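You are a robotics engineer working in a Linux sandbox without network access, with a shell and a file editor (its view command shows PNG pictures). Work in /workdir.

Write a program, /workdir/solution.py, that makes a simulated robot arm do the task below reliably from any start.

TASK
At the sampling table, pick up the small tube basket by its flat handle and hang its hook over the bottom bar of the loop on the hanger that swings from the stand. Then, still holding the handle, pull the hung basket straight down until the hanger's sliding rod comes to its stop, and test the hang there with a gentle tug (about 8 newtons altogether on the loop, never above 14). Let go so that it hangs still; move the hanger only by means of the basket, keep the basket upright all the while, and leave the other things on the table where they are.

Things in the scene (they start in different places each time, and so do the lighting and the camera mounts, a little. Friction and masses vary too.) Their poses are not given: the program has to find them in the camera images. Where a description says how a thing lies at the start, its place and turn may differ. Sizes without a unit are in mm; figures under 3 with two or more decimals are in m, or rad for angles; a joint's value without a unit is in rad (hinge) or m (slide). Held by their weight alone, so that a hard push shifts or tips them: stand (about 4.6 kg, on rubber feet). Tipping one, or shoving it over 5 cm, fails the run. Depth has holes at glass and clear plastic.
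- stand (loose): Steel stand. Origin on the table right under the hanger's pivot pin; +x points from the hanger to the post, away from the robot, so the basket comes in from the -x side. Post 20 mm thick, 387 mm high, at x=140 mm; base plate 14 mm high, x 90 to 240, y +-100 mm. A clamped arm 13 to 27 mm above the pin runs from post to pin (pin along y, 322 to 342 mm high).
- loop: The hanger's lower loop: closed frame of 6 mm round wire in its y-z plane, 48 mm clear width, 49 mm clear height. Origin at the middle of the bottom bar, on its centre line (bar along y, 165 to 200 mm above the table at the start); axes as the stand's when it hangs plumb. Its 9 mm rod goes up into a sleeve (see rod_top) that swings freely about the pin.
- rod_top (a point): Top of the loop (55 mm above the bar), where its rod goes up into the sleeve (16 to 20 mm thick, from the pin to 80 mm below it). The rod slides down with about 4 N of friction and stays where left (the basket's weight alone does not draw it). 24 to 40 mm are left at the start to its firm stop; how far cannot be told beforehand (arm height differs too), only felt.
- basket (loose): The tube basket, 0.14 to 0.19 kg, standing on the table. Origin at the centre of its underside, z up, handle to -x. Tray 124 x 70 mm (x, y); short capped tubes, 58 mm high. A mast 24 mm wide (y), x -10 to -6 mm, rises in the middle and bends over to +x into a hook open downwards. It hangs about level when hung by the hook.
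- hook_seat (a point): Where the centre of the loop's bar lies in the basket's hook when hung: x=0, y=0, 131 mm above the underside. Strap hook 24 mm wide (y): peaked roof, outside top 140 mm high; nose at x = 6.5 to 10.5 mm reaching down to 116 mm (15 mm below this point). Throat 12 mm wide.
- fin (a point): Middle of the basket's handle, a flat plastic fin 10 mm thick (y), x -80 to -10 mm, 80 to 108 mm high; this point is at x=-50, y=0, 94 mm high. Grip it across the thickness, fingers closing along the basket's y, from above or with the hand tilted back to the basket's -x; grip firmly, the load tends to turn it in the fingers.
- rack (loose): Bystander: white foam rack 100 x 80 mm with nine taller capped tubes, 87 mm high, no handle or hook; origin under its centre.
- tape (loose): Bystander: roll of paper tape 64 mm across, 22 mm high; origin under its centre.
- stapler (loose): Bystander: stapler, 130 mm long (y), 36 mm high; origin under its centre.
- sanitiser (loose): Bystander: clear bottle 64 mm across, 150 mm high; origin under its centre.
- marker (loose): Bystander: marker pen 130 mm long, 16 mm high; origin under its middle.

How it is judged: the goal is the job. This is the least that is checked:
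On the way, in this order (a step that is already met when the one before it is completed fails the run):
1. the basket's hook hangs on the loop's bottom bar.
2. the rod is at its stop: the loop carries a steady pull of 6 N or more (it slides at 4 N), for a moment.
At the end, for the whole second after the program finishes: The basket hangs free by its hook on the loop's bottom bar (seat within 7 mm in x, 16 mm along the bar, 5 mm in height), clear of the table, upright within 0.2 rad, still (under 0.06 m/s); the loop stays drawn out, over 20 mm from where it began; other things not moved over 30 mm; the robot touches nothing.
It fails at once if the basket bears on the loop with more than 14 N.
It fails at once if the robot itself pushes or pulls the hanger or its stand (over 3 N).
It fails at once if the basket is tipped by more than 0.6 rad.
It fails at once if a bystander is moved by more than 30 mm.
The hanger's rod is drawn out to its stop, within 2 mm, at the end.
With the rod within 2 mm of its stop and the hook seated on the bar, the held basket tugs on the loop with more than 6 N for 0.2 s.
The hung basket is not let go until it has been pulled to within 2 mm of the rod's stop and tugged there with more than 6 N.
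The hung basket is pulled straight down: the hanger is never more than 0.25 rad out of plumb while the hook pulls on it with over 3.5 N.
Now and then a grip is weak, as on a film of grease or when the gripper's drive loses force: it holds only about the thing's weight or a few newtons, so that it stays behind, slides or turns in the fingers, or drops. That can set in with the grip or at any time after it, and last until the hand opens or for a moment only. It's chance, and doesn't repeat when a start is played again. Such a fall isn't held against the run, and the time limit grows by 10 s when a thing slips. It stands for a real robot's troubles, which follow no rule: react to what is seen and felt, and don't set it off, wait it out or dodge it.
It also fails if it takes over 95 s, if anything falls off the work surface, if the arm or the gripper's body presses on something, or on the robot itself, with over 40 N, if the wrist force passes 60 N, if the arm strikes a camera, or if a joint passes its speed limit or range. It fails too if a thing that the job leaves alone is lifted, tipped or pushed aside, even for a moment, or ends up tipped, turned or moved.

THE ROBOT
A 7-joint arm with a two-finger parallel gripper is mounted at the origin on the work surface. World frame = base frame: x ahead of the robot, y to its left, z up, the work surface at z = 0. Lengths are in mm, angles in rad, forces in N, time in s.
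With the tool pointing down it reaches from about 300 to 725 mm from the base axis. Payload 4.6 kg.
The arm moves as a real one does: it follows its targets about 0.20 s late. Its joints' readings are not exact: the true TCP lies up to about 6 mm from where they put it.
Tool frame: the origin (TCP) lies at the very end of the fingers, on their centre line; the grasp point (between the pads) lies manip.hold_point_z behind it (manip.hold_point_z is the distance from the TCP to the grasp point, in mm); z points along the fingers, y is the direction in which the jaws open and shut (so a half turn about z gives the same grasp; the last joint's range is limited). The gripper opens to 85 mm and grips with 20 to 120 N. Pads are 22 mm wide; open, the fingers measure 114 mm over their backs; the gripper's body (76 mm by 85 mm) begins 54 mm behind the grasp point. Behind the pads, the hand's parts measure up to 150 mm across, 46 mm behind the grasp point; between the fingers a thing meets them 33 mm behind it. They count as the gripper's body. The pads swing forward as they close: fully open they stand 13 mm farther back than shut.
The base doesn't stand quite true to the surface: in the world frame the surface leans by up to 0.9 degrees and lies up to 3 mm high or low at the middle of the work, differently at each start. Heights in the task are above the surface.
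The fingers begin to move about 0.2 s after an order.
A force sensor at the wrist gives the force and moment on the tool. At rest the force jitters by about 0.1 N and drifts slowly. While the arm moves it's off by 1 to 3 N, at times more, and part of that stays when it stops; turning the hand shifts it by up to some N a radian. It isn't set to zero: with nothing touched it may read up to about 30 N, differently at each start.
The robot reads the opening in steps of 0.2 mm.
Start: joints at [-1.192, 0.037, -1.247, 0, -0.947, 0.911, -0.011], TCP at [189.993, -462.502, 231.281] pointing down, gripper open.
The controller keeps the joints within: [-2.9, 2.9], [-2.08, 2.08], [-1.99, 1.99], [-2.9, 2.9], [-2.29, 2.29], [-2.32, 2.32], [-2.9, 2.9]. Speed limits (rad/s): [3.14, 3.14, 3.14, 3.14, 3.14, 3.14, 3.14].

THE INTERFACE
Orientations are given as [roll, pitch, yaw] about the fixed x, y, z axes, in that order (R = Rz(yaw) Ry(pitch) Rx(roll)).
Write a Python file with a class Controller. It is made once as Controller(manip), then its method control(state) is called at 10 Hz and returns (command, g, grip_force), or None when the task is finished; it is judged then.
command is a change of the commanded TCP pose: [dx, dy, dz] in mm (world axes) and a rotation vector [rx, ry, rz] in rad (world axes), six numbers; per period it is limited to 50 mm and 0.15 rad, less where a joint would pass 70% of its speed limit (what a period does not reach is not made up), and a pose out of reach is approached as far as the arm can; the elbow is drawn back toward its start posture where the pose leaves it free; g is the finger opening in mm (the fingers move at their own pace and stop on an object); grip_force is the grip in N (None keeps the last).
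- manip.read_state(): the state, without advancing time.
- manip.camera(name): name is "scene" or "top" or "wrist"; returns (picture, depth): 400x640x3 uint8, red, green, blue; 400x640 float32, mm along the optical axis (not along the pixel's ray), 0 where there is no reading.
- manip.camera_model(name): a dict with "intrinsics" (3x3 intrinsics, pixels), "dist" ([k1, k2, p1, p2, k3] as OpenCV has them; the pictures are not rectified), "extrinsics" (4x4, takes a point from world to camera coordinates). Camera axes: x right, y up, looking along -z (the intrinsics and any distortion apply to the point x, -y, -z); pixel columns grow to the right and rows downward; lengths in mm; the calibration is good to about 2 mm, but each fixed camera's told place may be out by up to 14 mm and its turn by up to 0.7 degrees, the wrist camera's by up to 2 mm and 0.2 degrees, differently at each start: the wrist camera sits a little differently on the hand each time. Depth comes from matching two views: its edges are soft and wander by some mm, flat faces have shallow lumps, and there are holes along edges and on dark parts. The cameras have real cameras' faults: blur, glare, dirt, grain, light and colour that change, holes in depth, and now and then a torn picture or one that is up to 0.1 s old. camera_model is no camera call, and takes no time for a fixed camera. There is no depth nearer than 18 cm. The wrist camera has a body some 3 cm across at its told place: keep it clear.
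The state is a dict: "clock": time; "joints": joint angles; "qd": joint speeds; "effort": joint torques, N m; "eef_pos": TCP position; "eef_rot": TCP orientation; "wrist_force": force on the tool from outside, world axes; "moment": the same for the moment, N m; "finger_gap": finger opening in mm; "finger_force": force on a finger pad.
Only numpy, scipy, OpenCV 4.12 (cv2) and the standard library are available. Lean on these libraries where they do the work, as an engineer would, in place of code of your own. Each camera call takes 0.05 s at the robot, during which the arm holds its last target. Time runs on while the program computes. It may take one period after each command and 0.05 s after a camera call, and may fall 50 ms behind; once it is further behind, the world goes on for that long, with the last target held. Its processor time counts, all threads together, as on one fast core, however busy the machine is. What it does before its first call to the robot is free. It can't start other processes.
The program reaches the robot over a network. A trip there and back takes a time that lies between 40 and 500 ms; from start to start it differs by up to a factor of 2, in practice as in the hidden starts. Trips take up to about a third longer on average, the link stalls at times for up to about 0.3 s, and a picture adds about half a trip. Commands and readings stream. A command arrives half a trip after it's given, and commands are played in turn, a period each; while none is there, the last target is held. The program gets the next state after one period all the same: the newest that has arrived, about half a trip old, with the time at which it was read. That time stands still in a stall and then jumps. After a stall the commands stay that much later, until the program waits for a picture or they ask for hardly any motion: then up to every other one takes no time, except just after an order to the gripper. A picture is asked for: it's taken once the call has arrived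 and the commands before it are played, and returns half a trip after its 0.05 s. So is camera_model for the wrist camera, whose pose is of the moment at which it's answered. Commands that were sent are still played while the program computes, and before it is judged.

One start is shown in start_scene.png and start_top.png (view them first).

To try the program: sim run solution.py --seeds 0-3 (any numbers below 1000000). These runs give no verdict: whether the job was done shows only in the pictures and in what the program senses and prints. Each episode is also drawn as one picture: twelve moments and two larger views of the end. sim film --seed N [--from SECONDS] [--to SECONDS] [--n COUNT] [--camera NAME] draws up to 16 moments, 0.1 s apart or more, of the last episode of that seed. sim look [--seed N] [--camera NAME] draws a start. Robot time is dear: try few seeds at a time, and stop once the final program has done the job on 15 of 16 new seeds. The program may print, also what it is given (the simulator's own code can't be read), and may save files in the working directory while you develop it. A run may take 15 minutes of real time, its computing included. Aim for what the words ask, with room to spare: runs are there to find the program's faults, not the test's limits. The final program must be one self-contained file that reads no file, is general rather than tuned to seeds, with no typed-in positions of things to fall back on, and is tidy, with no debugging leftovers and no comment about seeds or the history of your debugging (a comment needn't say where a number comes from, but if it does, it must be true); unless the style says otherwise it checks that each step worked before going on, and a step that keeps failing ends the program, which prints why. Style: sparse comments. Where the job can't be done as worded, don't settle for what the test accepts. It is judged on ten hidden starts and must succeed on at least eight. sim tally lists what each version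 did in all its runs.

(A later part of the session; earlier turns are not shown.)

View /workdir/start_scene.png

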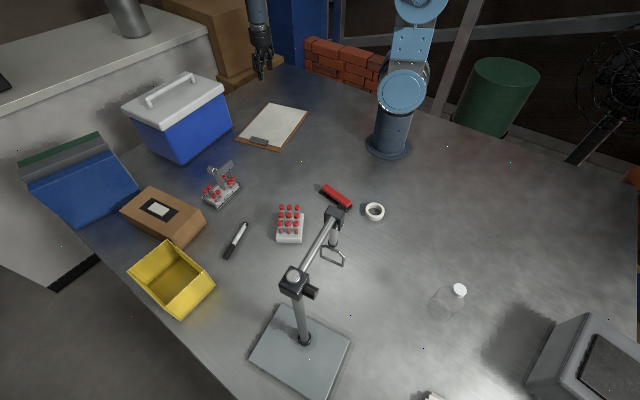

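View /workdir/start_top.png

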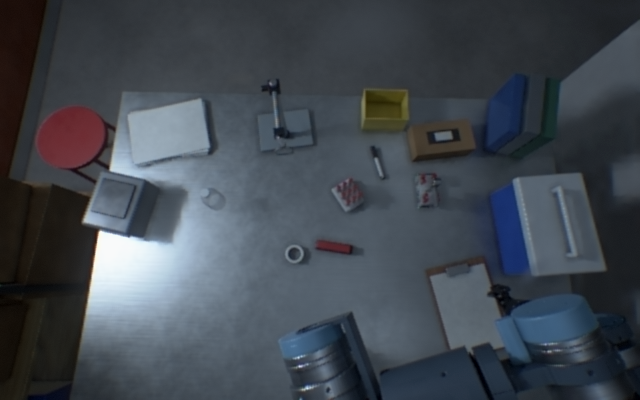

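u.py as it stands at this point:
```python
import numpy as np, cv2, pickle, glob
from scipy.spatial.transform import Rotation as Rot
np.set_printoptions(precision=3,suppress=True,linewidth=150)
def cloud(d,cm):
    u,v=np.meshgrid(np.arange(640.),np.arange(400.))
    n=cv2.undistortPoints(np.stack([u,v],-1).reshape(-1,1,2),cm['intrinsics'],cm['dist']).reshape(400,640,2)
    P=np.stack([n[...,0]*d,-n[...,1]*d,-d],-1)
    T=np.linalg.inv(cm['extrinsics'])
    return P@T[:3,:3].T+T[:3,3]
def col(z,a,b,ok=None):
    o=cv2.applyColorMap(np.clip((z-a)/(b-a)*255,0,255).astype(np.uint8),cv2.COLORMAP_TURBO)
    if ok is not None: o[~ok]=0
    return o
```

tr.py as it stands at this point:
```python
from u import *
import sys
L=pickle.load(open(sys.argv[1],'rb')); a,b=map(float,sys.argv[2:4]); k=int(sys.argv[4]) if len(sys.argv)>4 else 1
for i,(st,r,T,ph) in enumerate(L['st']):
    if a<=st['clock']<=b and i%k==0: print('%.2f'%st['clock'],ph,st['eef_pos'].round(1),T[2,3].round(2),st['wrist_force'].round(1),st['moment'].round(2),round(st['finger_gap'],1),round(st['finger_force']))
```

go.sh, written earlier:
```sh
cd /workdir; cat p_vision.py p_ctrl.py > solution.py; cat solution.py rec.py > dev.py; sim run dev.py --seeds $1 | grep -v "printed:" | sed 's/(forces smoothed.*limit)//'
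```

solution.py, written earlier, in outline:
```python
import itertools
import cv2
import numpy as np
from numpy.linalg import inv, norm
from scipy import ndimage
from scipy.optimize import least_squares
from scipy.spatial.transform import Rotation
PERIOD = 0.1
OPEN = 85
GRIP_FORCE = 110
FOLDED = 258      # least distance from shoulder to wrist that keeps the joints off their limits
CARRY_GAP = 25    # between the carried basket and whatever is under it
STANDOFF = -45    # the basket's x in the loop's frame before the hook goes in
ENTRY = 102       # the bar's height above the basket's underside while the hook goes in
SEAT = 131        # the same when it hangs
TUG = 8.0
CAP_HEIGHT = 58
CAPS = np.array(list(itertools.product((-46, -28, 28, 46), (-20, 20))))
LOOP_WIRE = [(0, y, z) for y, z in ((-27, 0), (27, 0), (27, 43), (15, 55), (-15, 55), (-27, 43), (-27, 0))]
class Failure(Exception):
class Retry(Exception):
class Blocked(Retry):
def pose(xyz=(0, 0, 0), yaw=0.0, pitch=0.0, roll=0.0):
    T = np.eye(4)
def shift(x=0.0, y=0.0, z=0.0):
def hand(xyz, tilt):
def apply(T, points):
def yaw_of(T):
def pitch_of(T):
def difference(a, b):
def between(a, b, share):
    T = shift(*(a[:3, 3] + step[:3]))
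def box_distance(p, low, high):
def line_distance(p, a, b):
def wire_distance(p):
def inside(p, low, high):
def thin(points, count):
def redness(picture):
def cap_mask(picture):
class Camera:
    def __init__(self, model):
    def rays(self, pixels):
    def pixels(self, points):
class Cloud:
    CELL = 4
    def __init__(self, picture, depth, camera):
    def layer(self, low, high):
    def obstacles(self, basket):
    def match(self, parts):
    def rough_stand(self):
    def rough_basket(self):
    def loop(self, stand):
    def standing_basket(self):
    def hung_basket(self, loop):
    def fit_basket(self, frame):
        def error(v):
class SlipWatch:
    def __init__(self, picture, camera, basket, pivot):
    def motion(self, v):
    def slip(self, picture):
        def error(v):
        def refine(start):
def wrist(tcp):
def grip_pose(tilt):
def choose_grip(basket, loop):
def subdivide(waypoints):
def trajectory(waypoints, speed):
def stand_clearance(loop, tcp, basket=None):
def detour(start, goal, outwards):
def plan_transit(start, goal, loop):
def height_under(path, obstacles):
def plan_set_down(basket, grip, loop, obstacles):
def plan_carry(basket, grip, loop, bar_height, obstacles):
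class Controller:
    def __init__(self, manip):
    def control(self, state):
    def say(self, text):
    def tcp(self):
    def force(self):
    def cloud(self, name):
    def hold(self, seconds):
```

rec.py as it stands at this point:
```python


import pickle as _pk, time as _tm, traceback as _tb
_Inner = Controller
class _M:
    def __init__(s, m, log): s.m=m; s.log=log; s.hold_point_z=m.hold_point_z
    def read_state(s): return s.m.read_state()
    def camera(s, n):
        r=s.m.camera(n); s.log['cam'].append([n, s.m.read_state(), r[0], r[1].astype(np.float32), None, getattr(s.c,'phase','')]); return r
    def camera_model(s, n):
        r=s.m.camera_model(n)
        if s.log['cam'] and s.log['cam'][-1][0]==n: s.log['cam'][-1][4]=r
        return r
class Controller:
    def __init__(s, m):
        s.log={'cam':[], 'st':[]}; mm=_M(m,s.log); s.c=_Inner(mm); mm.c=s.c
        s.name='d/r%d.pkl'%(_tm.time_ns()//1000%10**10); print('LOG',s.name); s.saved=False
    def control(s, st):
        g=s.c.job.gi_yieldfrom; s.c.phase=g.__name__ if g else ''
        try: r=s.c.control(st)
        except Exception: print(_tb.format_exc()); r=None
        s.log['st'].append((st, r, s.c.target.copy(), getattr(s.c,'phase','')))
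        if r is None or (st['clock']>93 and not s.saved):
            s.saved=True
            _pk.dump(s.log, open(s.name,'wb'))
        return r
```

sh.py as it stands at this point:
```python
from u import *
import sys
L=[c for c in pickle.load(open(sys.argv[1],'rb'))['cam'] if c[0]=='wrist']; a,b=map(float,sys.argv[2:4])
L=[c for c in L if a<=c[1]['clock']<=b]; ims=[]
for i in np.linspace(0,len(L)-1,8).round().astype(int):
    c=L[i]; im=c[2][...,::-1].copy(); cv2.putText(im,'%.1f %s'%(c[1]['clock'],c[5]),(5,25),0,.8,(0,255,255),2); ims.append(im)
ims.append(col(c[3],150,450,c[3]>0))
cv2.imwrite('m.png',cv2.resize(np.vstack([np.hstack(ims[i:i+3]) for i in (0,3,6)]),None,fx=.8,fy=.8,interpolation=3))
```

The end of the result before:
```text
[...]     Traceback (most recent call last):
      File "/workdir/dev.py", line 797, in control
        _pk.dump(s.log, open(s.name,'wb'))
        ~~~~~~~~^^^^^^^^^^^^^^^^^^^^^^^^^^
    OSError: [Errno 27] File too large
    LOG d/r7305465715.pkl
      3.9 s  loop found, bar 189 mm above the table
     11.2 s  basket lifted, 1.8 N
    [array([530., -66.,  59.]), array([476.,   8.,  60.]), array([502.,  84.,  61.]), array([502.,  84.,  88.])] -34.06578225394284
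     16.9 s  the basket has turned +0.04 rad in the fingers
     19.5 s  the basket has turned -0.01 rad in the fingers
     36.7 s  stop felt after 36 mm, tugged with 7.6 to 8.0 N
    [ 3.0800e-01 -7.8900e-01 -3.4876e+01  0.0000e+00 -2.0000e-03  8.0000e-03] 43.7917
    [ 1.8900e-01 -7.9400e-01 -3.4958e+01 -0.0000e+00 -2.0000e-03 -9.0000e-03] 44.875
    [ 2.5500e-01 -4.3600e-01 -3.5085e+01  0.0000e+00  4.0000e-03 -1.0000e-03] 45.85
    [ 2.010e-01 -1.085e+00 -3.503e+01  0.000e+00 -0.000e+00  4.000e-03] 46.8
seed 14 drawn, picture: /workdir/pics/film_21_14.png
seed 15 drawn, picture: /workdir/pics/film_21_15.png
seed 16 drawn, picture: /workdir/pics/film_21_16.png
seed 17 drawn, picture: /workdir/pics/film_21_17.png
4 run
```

```bash
cd /workdir; sim film --seed 14 --from 9.5 --to 14 --n 12 --camera wrist; rm d/r7305*; python3 - <<'E'
s=open('rec.py').read()
s=s.replace("            _pk.dump(s.log, open(s.name,'wb'))","""            out={'st':s.log['st'],'cam':[[c[0],c[1],cv2.imencode('.jpg',c[2],[1,96,cv2.IMWRITE_JPEG_SAMPLING_FACTOR,cv2.IMWRITE_JPEG_SAMPLING_FACTOR_444])[1],(c[3]*16).astype(np.uint16) if c[4] is not None else None,c[4],c[5]] for c in s.log['cam']]}
            _pk.dump(out, open(s.name,'wb'))""").replace("d/r%d","d/s%d").replace(">93",">104")
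open('rec.py','w').write(s)
open('u.py','a').write('''
def load(f):
    L=pickle.load(open(f,'rb'))
    for c in L['cam']:
        if c[2].ndim<3: c[2]=cv2.imdecode(c[2],1); c[3]=np.zeros((400,640),np.float32) if c[3] is None else c[3].astype(np.float32)/16
    return L
''')
E
sed -i "s/pickle.load(open(sys.argv\[1\],'rb'))/load(sys.argv[1])/" sh.py; cp $(ls -t pics/* | head -1) m.png; sed -i 's/^_Inner/np.set_printoptions(suppress=True)\n_Inner/' rec.py; bash go.sh 14,16,5,6
```

View /workdir/m.png

```text
picture: /workdir/pics/part_0_14.png
seed 14: ran (47.27 s, 0.63 s of it while the program computed)
  peaks : {'wrist_N': 5.99, 'joint_speed': 0.29}
    LOG d/s7405027103.pkl
      3.6 s  loop found, bar 180 mm above the table
     10.6 s  basket lifted, 2.2 N
    [array([504., -47.,  19.]), array([504.,   5.,  19.]), array([503.,  57.,  19.]), array([504.,  58.,  72.])] -30.067682708278397
     15.8 s  the basket has turned +0.12 rad in the fingers
     15.8 s  the grip does not hold
     18.5 s  the basket has turned -0.01 rad in the fingers
     33.9 s  the basket has turned -0.06 rad in the fingers
     36.0 s  stop felt after 33 mm, tugged with 7.3 to 7.9 N
    [ -0.032  -1.55  -32.574  -0.     -0.007  -0.004] 42.8
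    [ -0.048  -1.408 -32.579  -0.     -0.009  -0.021] 43.725
    [ -0.092  -0.937 -32.583   0.     -0.007   0.01 ] 44.7
    [  0.09   -1.415 -32.612  -0.     -0.005  -0.002] 45.6167
seed 16: ran (57.36 s, 0.68 s of it while the program computed)
  peaks : {'wrist_N': 6.9, 'joint_speed': 0.66}
    LOG d/s7405062546.pkl
      4.2 s  loop found, bar 189 mm above the table
     12.7 s  basket lifted, 1.5 N
    [array([598.,  23.,  22.]), array([606.,  94.,  22.]), array([614., 164.,  22.]), array([614., 165.,  84.])] -34.06618190570596
     16.2 s  the basket has turned -0.03 rad in the fingers
     16.7 s  the basket has turned +0.04 rad in the fingers
     19.1 s  the basket has turned -0.01 rad in the fingers
     24.6 s  the basket has turned -0.05 rad in the fingers
     45.5 s  stop felt after 41 mm, tugged with 7.5 to 8.0 N
    [ -0.233  -0.832 -41.682   0.     -0.002   0.   ] 52.5167
    [ -0.067  -0.553 -41.651  -0.      0.001   0.01 ] 53.5167
    [ -0.219  -0.681 -41.698   0.     -0.      0.004] 54.5667
    [ -0.197  -0.188 -41.707   0.     -0.002   0.006] 55.575
seed 5: ran (68.67 s, 0.88 s of it while the program computed)
  peaks : {'wrist_N': 6.32, 'joint_speed': 0.54}
    LOG d/s7405025706.pkl
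      4.8 s  loop found, bar 194 mm above the table
     15.2 s  the basket has turned +0.06 rad in the fingers
     15.2 s  basket lifted, 0.6 N
    [array([ 469., -263.,  101.]), array([483.,  -4., 105.]), array([496., 254., 109.]), array([496., 254.,  91.])] -37.35459718715925
     16.3 s  the basket has turned +0.09 rad in the fingers
     16.3 s  the grip does not hold
     25.4 s  basket lifted, 1.9 N
    [array([ 470., -264.,  102.]), array([483.,  -5., 105.]), array([496., 254., 109.]), array([496., 254.,  91.])] -34.05802270262766
     35.9 s  the basket has turned +0.05 rad in the fingers
     38.5 s  the basket has turned -0.01 rad in the fingers
     56.8 s  stop felt after 36 mm, tugged with 7.3 to 7.9 N
    [  0.317  -1.307 -36.024   0.     -0.002   0.006] 64.0167
    [  0.414  -1.609 -35.768   0.      0.     -0.012] 64.9833
    [  0.419  -1.204 -35.799   0.     -0.      0.005] 65.95
    [  0.463  -1.701 -35.783  -0.     -0.002  -0.005] 66.9167
seed 6: ran (44.58 s, 0.81 s of it while the program computed)
  peaks : {'wrist_N': 6.09, 'joint_speed': 0.4}
    LOG d/s7405005320.pkl
      3.7 s  loop found, bar 172 mm above the table
     11.2 s  basket lifted, 1.7 N
    [array([ 585., -112.,   21.]), array([514.,  -6.,  22.]), array([523., 100.,  23.]), array([523., 100.,  68.])] -34.054016670964735
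     17.5 s  the basket has turned +0.10 rad in the fingers
     17.5 s  the grip does not hold
     20.0 s  the basket has turned -0.01 rad in the fingers
     34.2 s  stop felt after 30 mm, tugged with 7.3 to 8.1 N
    [  0.798  -1.829 -31.212  -0.     -0.001  -0.036] 40.0583
    [  0.84   -1.083 -31.205  -0.      0.      0.   ] 41.0167
    [  0.896  -1.412 -31.232   0.      0.     -0.008] 41.9667
    [  0.864  -1.972 -31.243   0.      0.001  -0.014] 42.925
seed 5 drawn, picture: /workdir/pics/film_25_5.png
seed 6 drawn, picture: /workdir/pics/film_25_6.png
seed 14 drawn, picture: /workdir/pics/film_25_14.png
seed 16 drawn, picture: /workdir/pics/film_25_16.png
4 run
```

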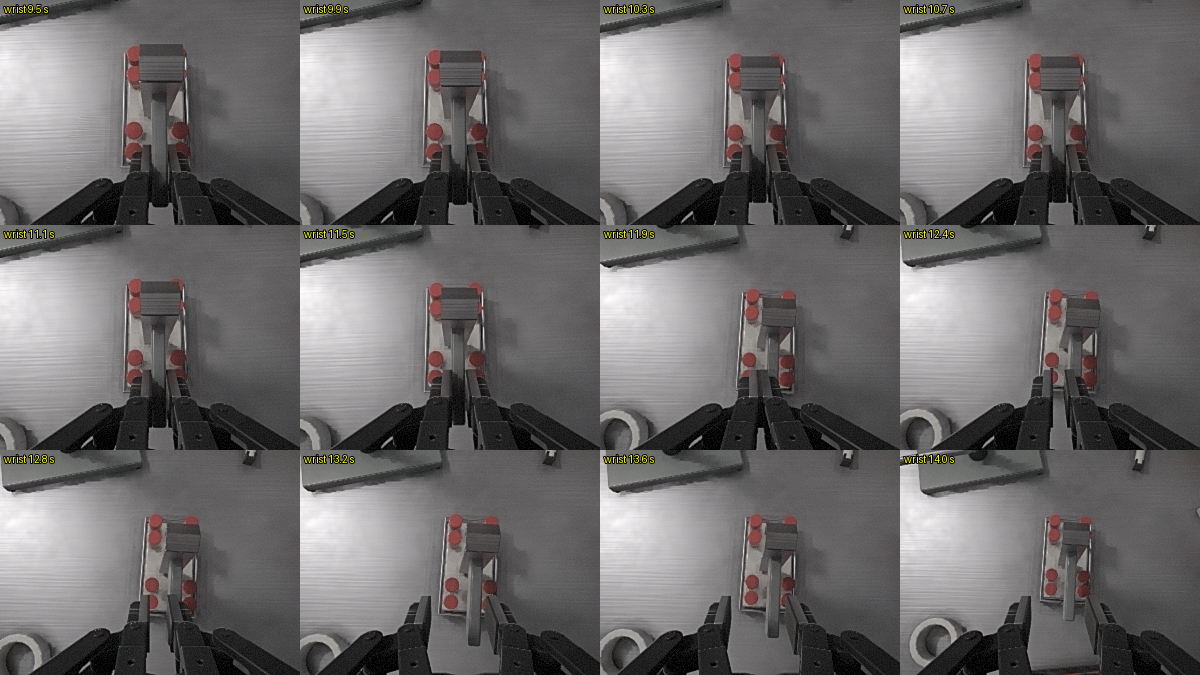

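```bash
cd /workdir; cat > t3.py <<'E'
from u import *
from solution import *
import sys
rows=[]
for f,ts in (('d/s7405027103.pkl',(9,15.7,25,33.8)),('d/s7405062546.pkl',(11,16.1,16.6,24.5)),('d/s7405025706.pkl',(13,15.1,16.2,35.8)),('d/s7405005320.pkl',(9.5,15,17.4,25))):
    L=[c for c in load(f)['cam'] if c[5] not in('','measure_loop','measure_basket')]; r=[]
    for t in ts:
        c=min(L,key=lambda c:abs(c[1]['clock']-t)); im=c[2][...,::-1].copy(); m=cap_mask(c[2]); im[m&~ndimage.binary_erosion(m)]=(0,255,0)
        r.append(cv2.resize(im[70:400,220:440],None,fx=1.5,fy=1.5))
    rows.append(np.hstack(r))
cv2.imwrite('m.png',np.vstack(rows))
E
python3 t3.py; python3 tr.py d/s7405025706.pkl 12.8 18 2; python3 tr.py d/s7405005320.pkl 32 38 1
```

View /workdir/m.png

```text
12.82 grasp [ 432.9 -276.1   70.8] 70.56 [  2.7 -19.4  -4.3] [-1.53  0.21 -0.14] 39.4 0
13.03 grasp [ 432.9 -276.1   70.8] 70.56 [  2.6 -19.5  -5. ] [-1.58  0.28 -0.12] 10.4 1
13.22 grasp [ 433.2 -276.1   70.9] 71.76 [  2.3 -19.6  -3.6] [-1.56  0.15 -0.18] 8.6 107
13.69 lift [ 433.1 -276.1   70.9] 77.75 [  2.6 -19.6  -4.5] [-1.54  0.21 -0.15] 9.9 5
13.89 lift [ 433.3 -276.1   72.4] 83.75 [  2.5 -19.6  -4.6] [-1.57  0.23 -0.18] 9.9 4
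14.09 lift [ 433.4 -275.9   78.7] 84.94 [  2.4 -19.8  -4.4] [-1.57  0.21 -0.18] 9.9 3
14.29 lift [ 433.4 -276.    83.6] 84.94 [  2.9 -19.4  -4.8] [-1.54  0.22 -0.14] 9.9 5
14.49 lift [ 433.2 -276.2   84.9] 84.94 [  2.7 -19.2  -4.6] [-1.51  0.23 -0.13] 9.9 5
14.69 lift [ 433.2 -276.1   85.1] 84.94 [  3.  -19.6  -4.8] [-1.57  0.22 -0.16] 9.9 5
15.26 carry [ 433.2 -276.3   85.3] 91.43 [  2.3 -19.2  -4.6] [-1.5   0.26 -0.1 ] 9.9 5
15.55 carry [ 433.2 -276.4   85.5] 106.56 [  2.7 -19.3  -4.7] [-1.54  0.23 -0.15] 9.9 5
15.75 carry [ 432.6 -276.8   89.5] 130.33 [  2.5 -19.3  -5.2] [-1.58  0.23 -0.18] 9.9 5
16.44 set_down [ 432.7 -277.4  129.9] 130.33 [  2.6 -19.5  -4.4] [-1.56  0.21 -0.18] 0.0 0
16.64 set_down [ 432.7 -277.1  130.4] 130.33 [  2.7 -19.3  -3.9] [-1.54  0.22 -0.18] 1.5 0
16.84 set_down [ 432.8 -277.5  131. ] 130.33 [  2.5 -19.4  -4.1] [-1.54  0.23 -0.17] 9.6 0
17.04 set_down [ 432.8 -277.7  130.9] 130.33 [  2.5 -19.5  -4. ] [-1.54  0.23 -0.16] 11.7 0
17.24 set_down [ 432.6 -277.7  130.7] 130.33 [  2.5 -19.4  -4.3] [-1.53  0.23 -0.17] 14.5 0
17.44 set_down [ 432.7 -277.5  130.6] 132.8 [  2.4 -19.4  -4. ] [-1.53  0.23 -0.17] 39.8 0
17.64 set_down [ 432.7 -277.4  130.7] 145.14 [  2.4 -19.5  -4.2] [-1.54  0.23 -0.19] 39.9 0
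17.84 set_down [ 431.1 -277.9  135. ] 159.96 [  2.7 -19.6  -5.1] [-1.55  0.22 -0.18] 39.9 0
32.08 pull [530.6 100.   90.6] 89.88 [-9.  20.8  4.1] [ 0.76  0.46 -0.27] 8.5 107
32.17 pull [530.6  99.9  90.4] 89.71 [-9.3 21.   3.8] [ 0.75  0.46 -0.26] 8.5 107
32.27 pull [530.6 100.   90.3] 89.54 [-9.  20.7  3.8] [ 0.75  0.45 -0.27] 8.5 107
32.38 pull [530.6  99.9  90.1] 89.37 [-9.4 20.8  4. ] [ 0.75  0.46 -0.27] 8.5 107
32.48 pull [530.6  99.9  89.9] 89.2 [-8.8 20.9  3.8] [ 0.76  0.46 -0.28] 8.5 107
32.72 pull [530.6  99.9  89.6] 89.03 [-9.1 20.7  4. ] [ 0.75  0.46 -0.27] 8.5 107
32.81 pull [530.6  99.9  89.5] 88.86 [-9.  20.9  3.7] [ 0.76  0.44 -0.26] 8.5 107
32.91 pull [530.6  99.9  89.4] 88.69 [-9.1 20.9  4.5] [ 0.74  0.38 -0.29] 8.5 107
33.02 pull [530.7 100.   89.4] 88.64 [-9.  20.8  5.4] [ 0.71  0.25 -0.28] 8.5 108
33.12 pull [530.8 100.   89.3] 88.61 [-8.9 20.5  6.4] [ 0.69  0.1  -0.32] 8.5 108
33.22 pull [530.8 100.   89.3] 88.6 [-9.  20.7  7.2] [ 0.68 -0.04 -0.34] 8.5 108
33.31 pull [530.9 100.   89.2] 88.58 [-8.9 20.3  7.7] [ 0.65 -0.11 -0.35] 8.5 108
33.42 pull [530.9 100.   89.2] 88.58 [-9.1 20.2  7.9] [ 0.65 -0.13 -0.35] 8.5 108
33.52 pull [530.9 100.   89.2] 88.57 [-9.  20.4  8. ] [ 0.65 -0.14 -0.33] 8.5 108
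33.61 pull [530.9 100.   89.2] 88.57 [-8.9 20.3  8.2] [ 0.65 -0.17 -0.35] 8.5 108
33.72 pull [531.  100.   89.2] 88.57 [-9.2 20.3  8.4] [ 0.65 -0.17 -0.36] 8.5 108
33.82 pull [531.  100.   89.2] 88.56 [-9.1 20.3  8.2] [ 0.65 -0.18 -0.35] 8.5 108
33.92 pull [530.9 100.   89.1] 88.56 [-9.1 20.4  8.2] [ 0.64 -0.18 -0.36] 8.5 108
34.02 pull [530.9 100.   89.1] 88.68 [-9.  20.3  8.3] [ 0.65 -0.18 -0.36] 8.5 108
34.26 release [531.  100.   89.2] 88.8 [-8.9 20.2  8.2] [ 0.65 -0.18 -0.35] 8.5 108
34.36 release [531.  100.   89.2] 88.92 [-8.9 20.2  8.6] [ 0.65 -0.18 -0.35] 8.5 108
34.46 release [530.9 100.   89.1] 89.04 [-9.  20.2  8.3] [ 0.65 -0.17 -0.35] 8.5 108
34.56 release [530.9 100.   89.1] 89.16 [-8.8 20.4  8.1] [ 0.65 -0.17 -0.34] 8.5 108
34.66 release [530.9 100.   89.1] 89.28 [-9.2 20.4  8.3] [ 0.64 -0.18 -0.34] 8.5 108
34.76 release [531.  100.   89.2] 89.4 [-9.  20.4  8.3] [ 0.65 -0.18 -0.34] 8.5 108
34.86 release [531.  100.   89.2] 89.52 [-9.3 20.4  8.5] [ 0.65 -0.18 -0.34] 8.5 108
34.96 release [531.  100.   89.2] 89.64 [-8.8 20.5  8. ] [ 0.64 -0.18 -0.35] 8.5 108
35.06 release [531.  100.   89.2] 89.76 [-9.1 20.2  8.2] [ 0.64 -0.17 -0.35] 8.5 108
35.16 release [531.  100.   89.1] 89.88 [-8.9 20.2  8.3] [ 0.64 -0.17 -0.35] 8.5 108
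35.26 release [530.9 100.   89.1] 90.0 [-9.2 20.   8.2] [ 0.65 -0.18 -0.36] 8.5 108
35.36 release [531.  100.   89.2] 90.12 [-8.9 19.9  7.3] [ 0.62 -0.06 -0.38] 8.5 108
35.46 release [531.  100.   89.3] 90.16 [-9.  20.2  6.4] [ 0.66  0.07 -0.36] 8.5 108
35.56 release [530.7  99.8  89.4] 90.2 [-8.8 21.1  4.4] [ 0.77  0.34 -0.25] 8.5 108
35.66 release [530.4  99.8  89.6] 90.2 [-9.2 20.7  3.2] [ 0.75  0.55 -0.29] 8.5 107
35.76 release [530.3  99.8  89.7] 90.2 [-8.9 20.4  1.9] [ 0.73  0.73 -0.33] 8.5 107
35.86 release [530.2  99.9  89.8] 90.2 [-9.  20.3  0.8] [ 0.72  0.89 -0.34] 8.5 107
35.96 release [530.2  99.9  89.8] 90.2 [-8.9 20.6  0.3] [ 0.74  0.96 -0.34] 8.5 107
36.05 release [530.3 100.   90. ] 90.2 [-8.9 20.4  0.3] [ 0.74  0.96 -0.33] 8.5 107
36.16 release [530.4 100.   90.1] 90.2 [-8.9 20.3  0.3] [ 0.73  0.96 -0.33] 8.5 107
36.26 release [530.4 100.   90.2] 90.2 [-9.1 20.2  0.2] [ 0.74  0.97 -0.34] 8.5 107
36.36 release [530.4 100.   90.2] 90.2 [-9.  20.5  0.3] [ 0.73  0.97 -0.34] 9.1 57
36.46 release [530.5 100.   90.3] 90.2 [-8.5 20.3  0.5] [ 0.72  0.82 -0.32] 9.9 2
36.56 release [530.6 100.   90.5] 90.2 [-9.  20.3  1.9] [ 0.72  0.71 -0.34] 10.9 0
36.65 release [530.6 100.   90.5] 90.2 [-8.7 20.3  1.9] [ 0.72  0.72 -0.34] 11.9 0
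36.76 release [530.6  99.9  90.5] 90.2 [-8.9 20.1  1.9] [ 0.72  0.72 -0.33] 13.9 0
36.86 release [530.6  99.9  90.5] 90.2 [-8.9 20.3  1.9] [ 0.72  0.71 -0.32] 18.7 0
36.96 release [530.6  99.9  90.5] 90.2 [-8.9 20.2  1.9] [ 0.72  0.71 -0.33] 33.6 0
37.05 release [530.6  99.9  90.5] 92.72 [-8.9 20.1  2. ] [ 0.72  0.72 -0.33] 39.9 0
37.16 release [530.6  99.9  90.5] 97.76 [-8.9 20.3  2. ] [ 0.71  0.71 -0.34] 39.9 0
37.26 release [530.6  99.9  91. ] 105.32 [-8.9 20.2  1.7] [ 0.71  0.71 -0.33] 39.9 0
37.36 release [529.7  99.5  92.9] 112.88 [-8.5 20.1  1.7] [ 0.71  0.71 -0.32] 39.9 0
37.45 release [528.1  99.7  96.5] 120.44 [-8.7 20.2  1.7] [ 0.71  0.72 -0.34] 39.9 0
37.56 release [525.4 100.1 103.1] 128.0 [-9.3 20.4  1.8] [ 0.71  0.72 -0.34] 39.9 0
37.66 release [522.4 100.4 110.1] 133.04 [-9.  20.7  2.2] [ 0.72  0.7  -0.33] 39.9 0
37.76 release [519.4 100.8 117.5] 135.56 [-8.1 20.4  1.7] [ 0.71  0.71 -0.32] 39.9 0
37.86 release [516.4 101.1 124.5] 135.56 [-8.4 20.   2.1] [ 0.71  0.7  -0.33] 39.9 0
37.96 release [514.  101.3 130. ] 135.56 [-9.2 20.8  2.5] [ 0.7   0.71 -0.33] 39.9 0
```

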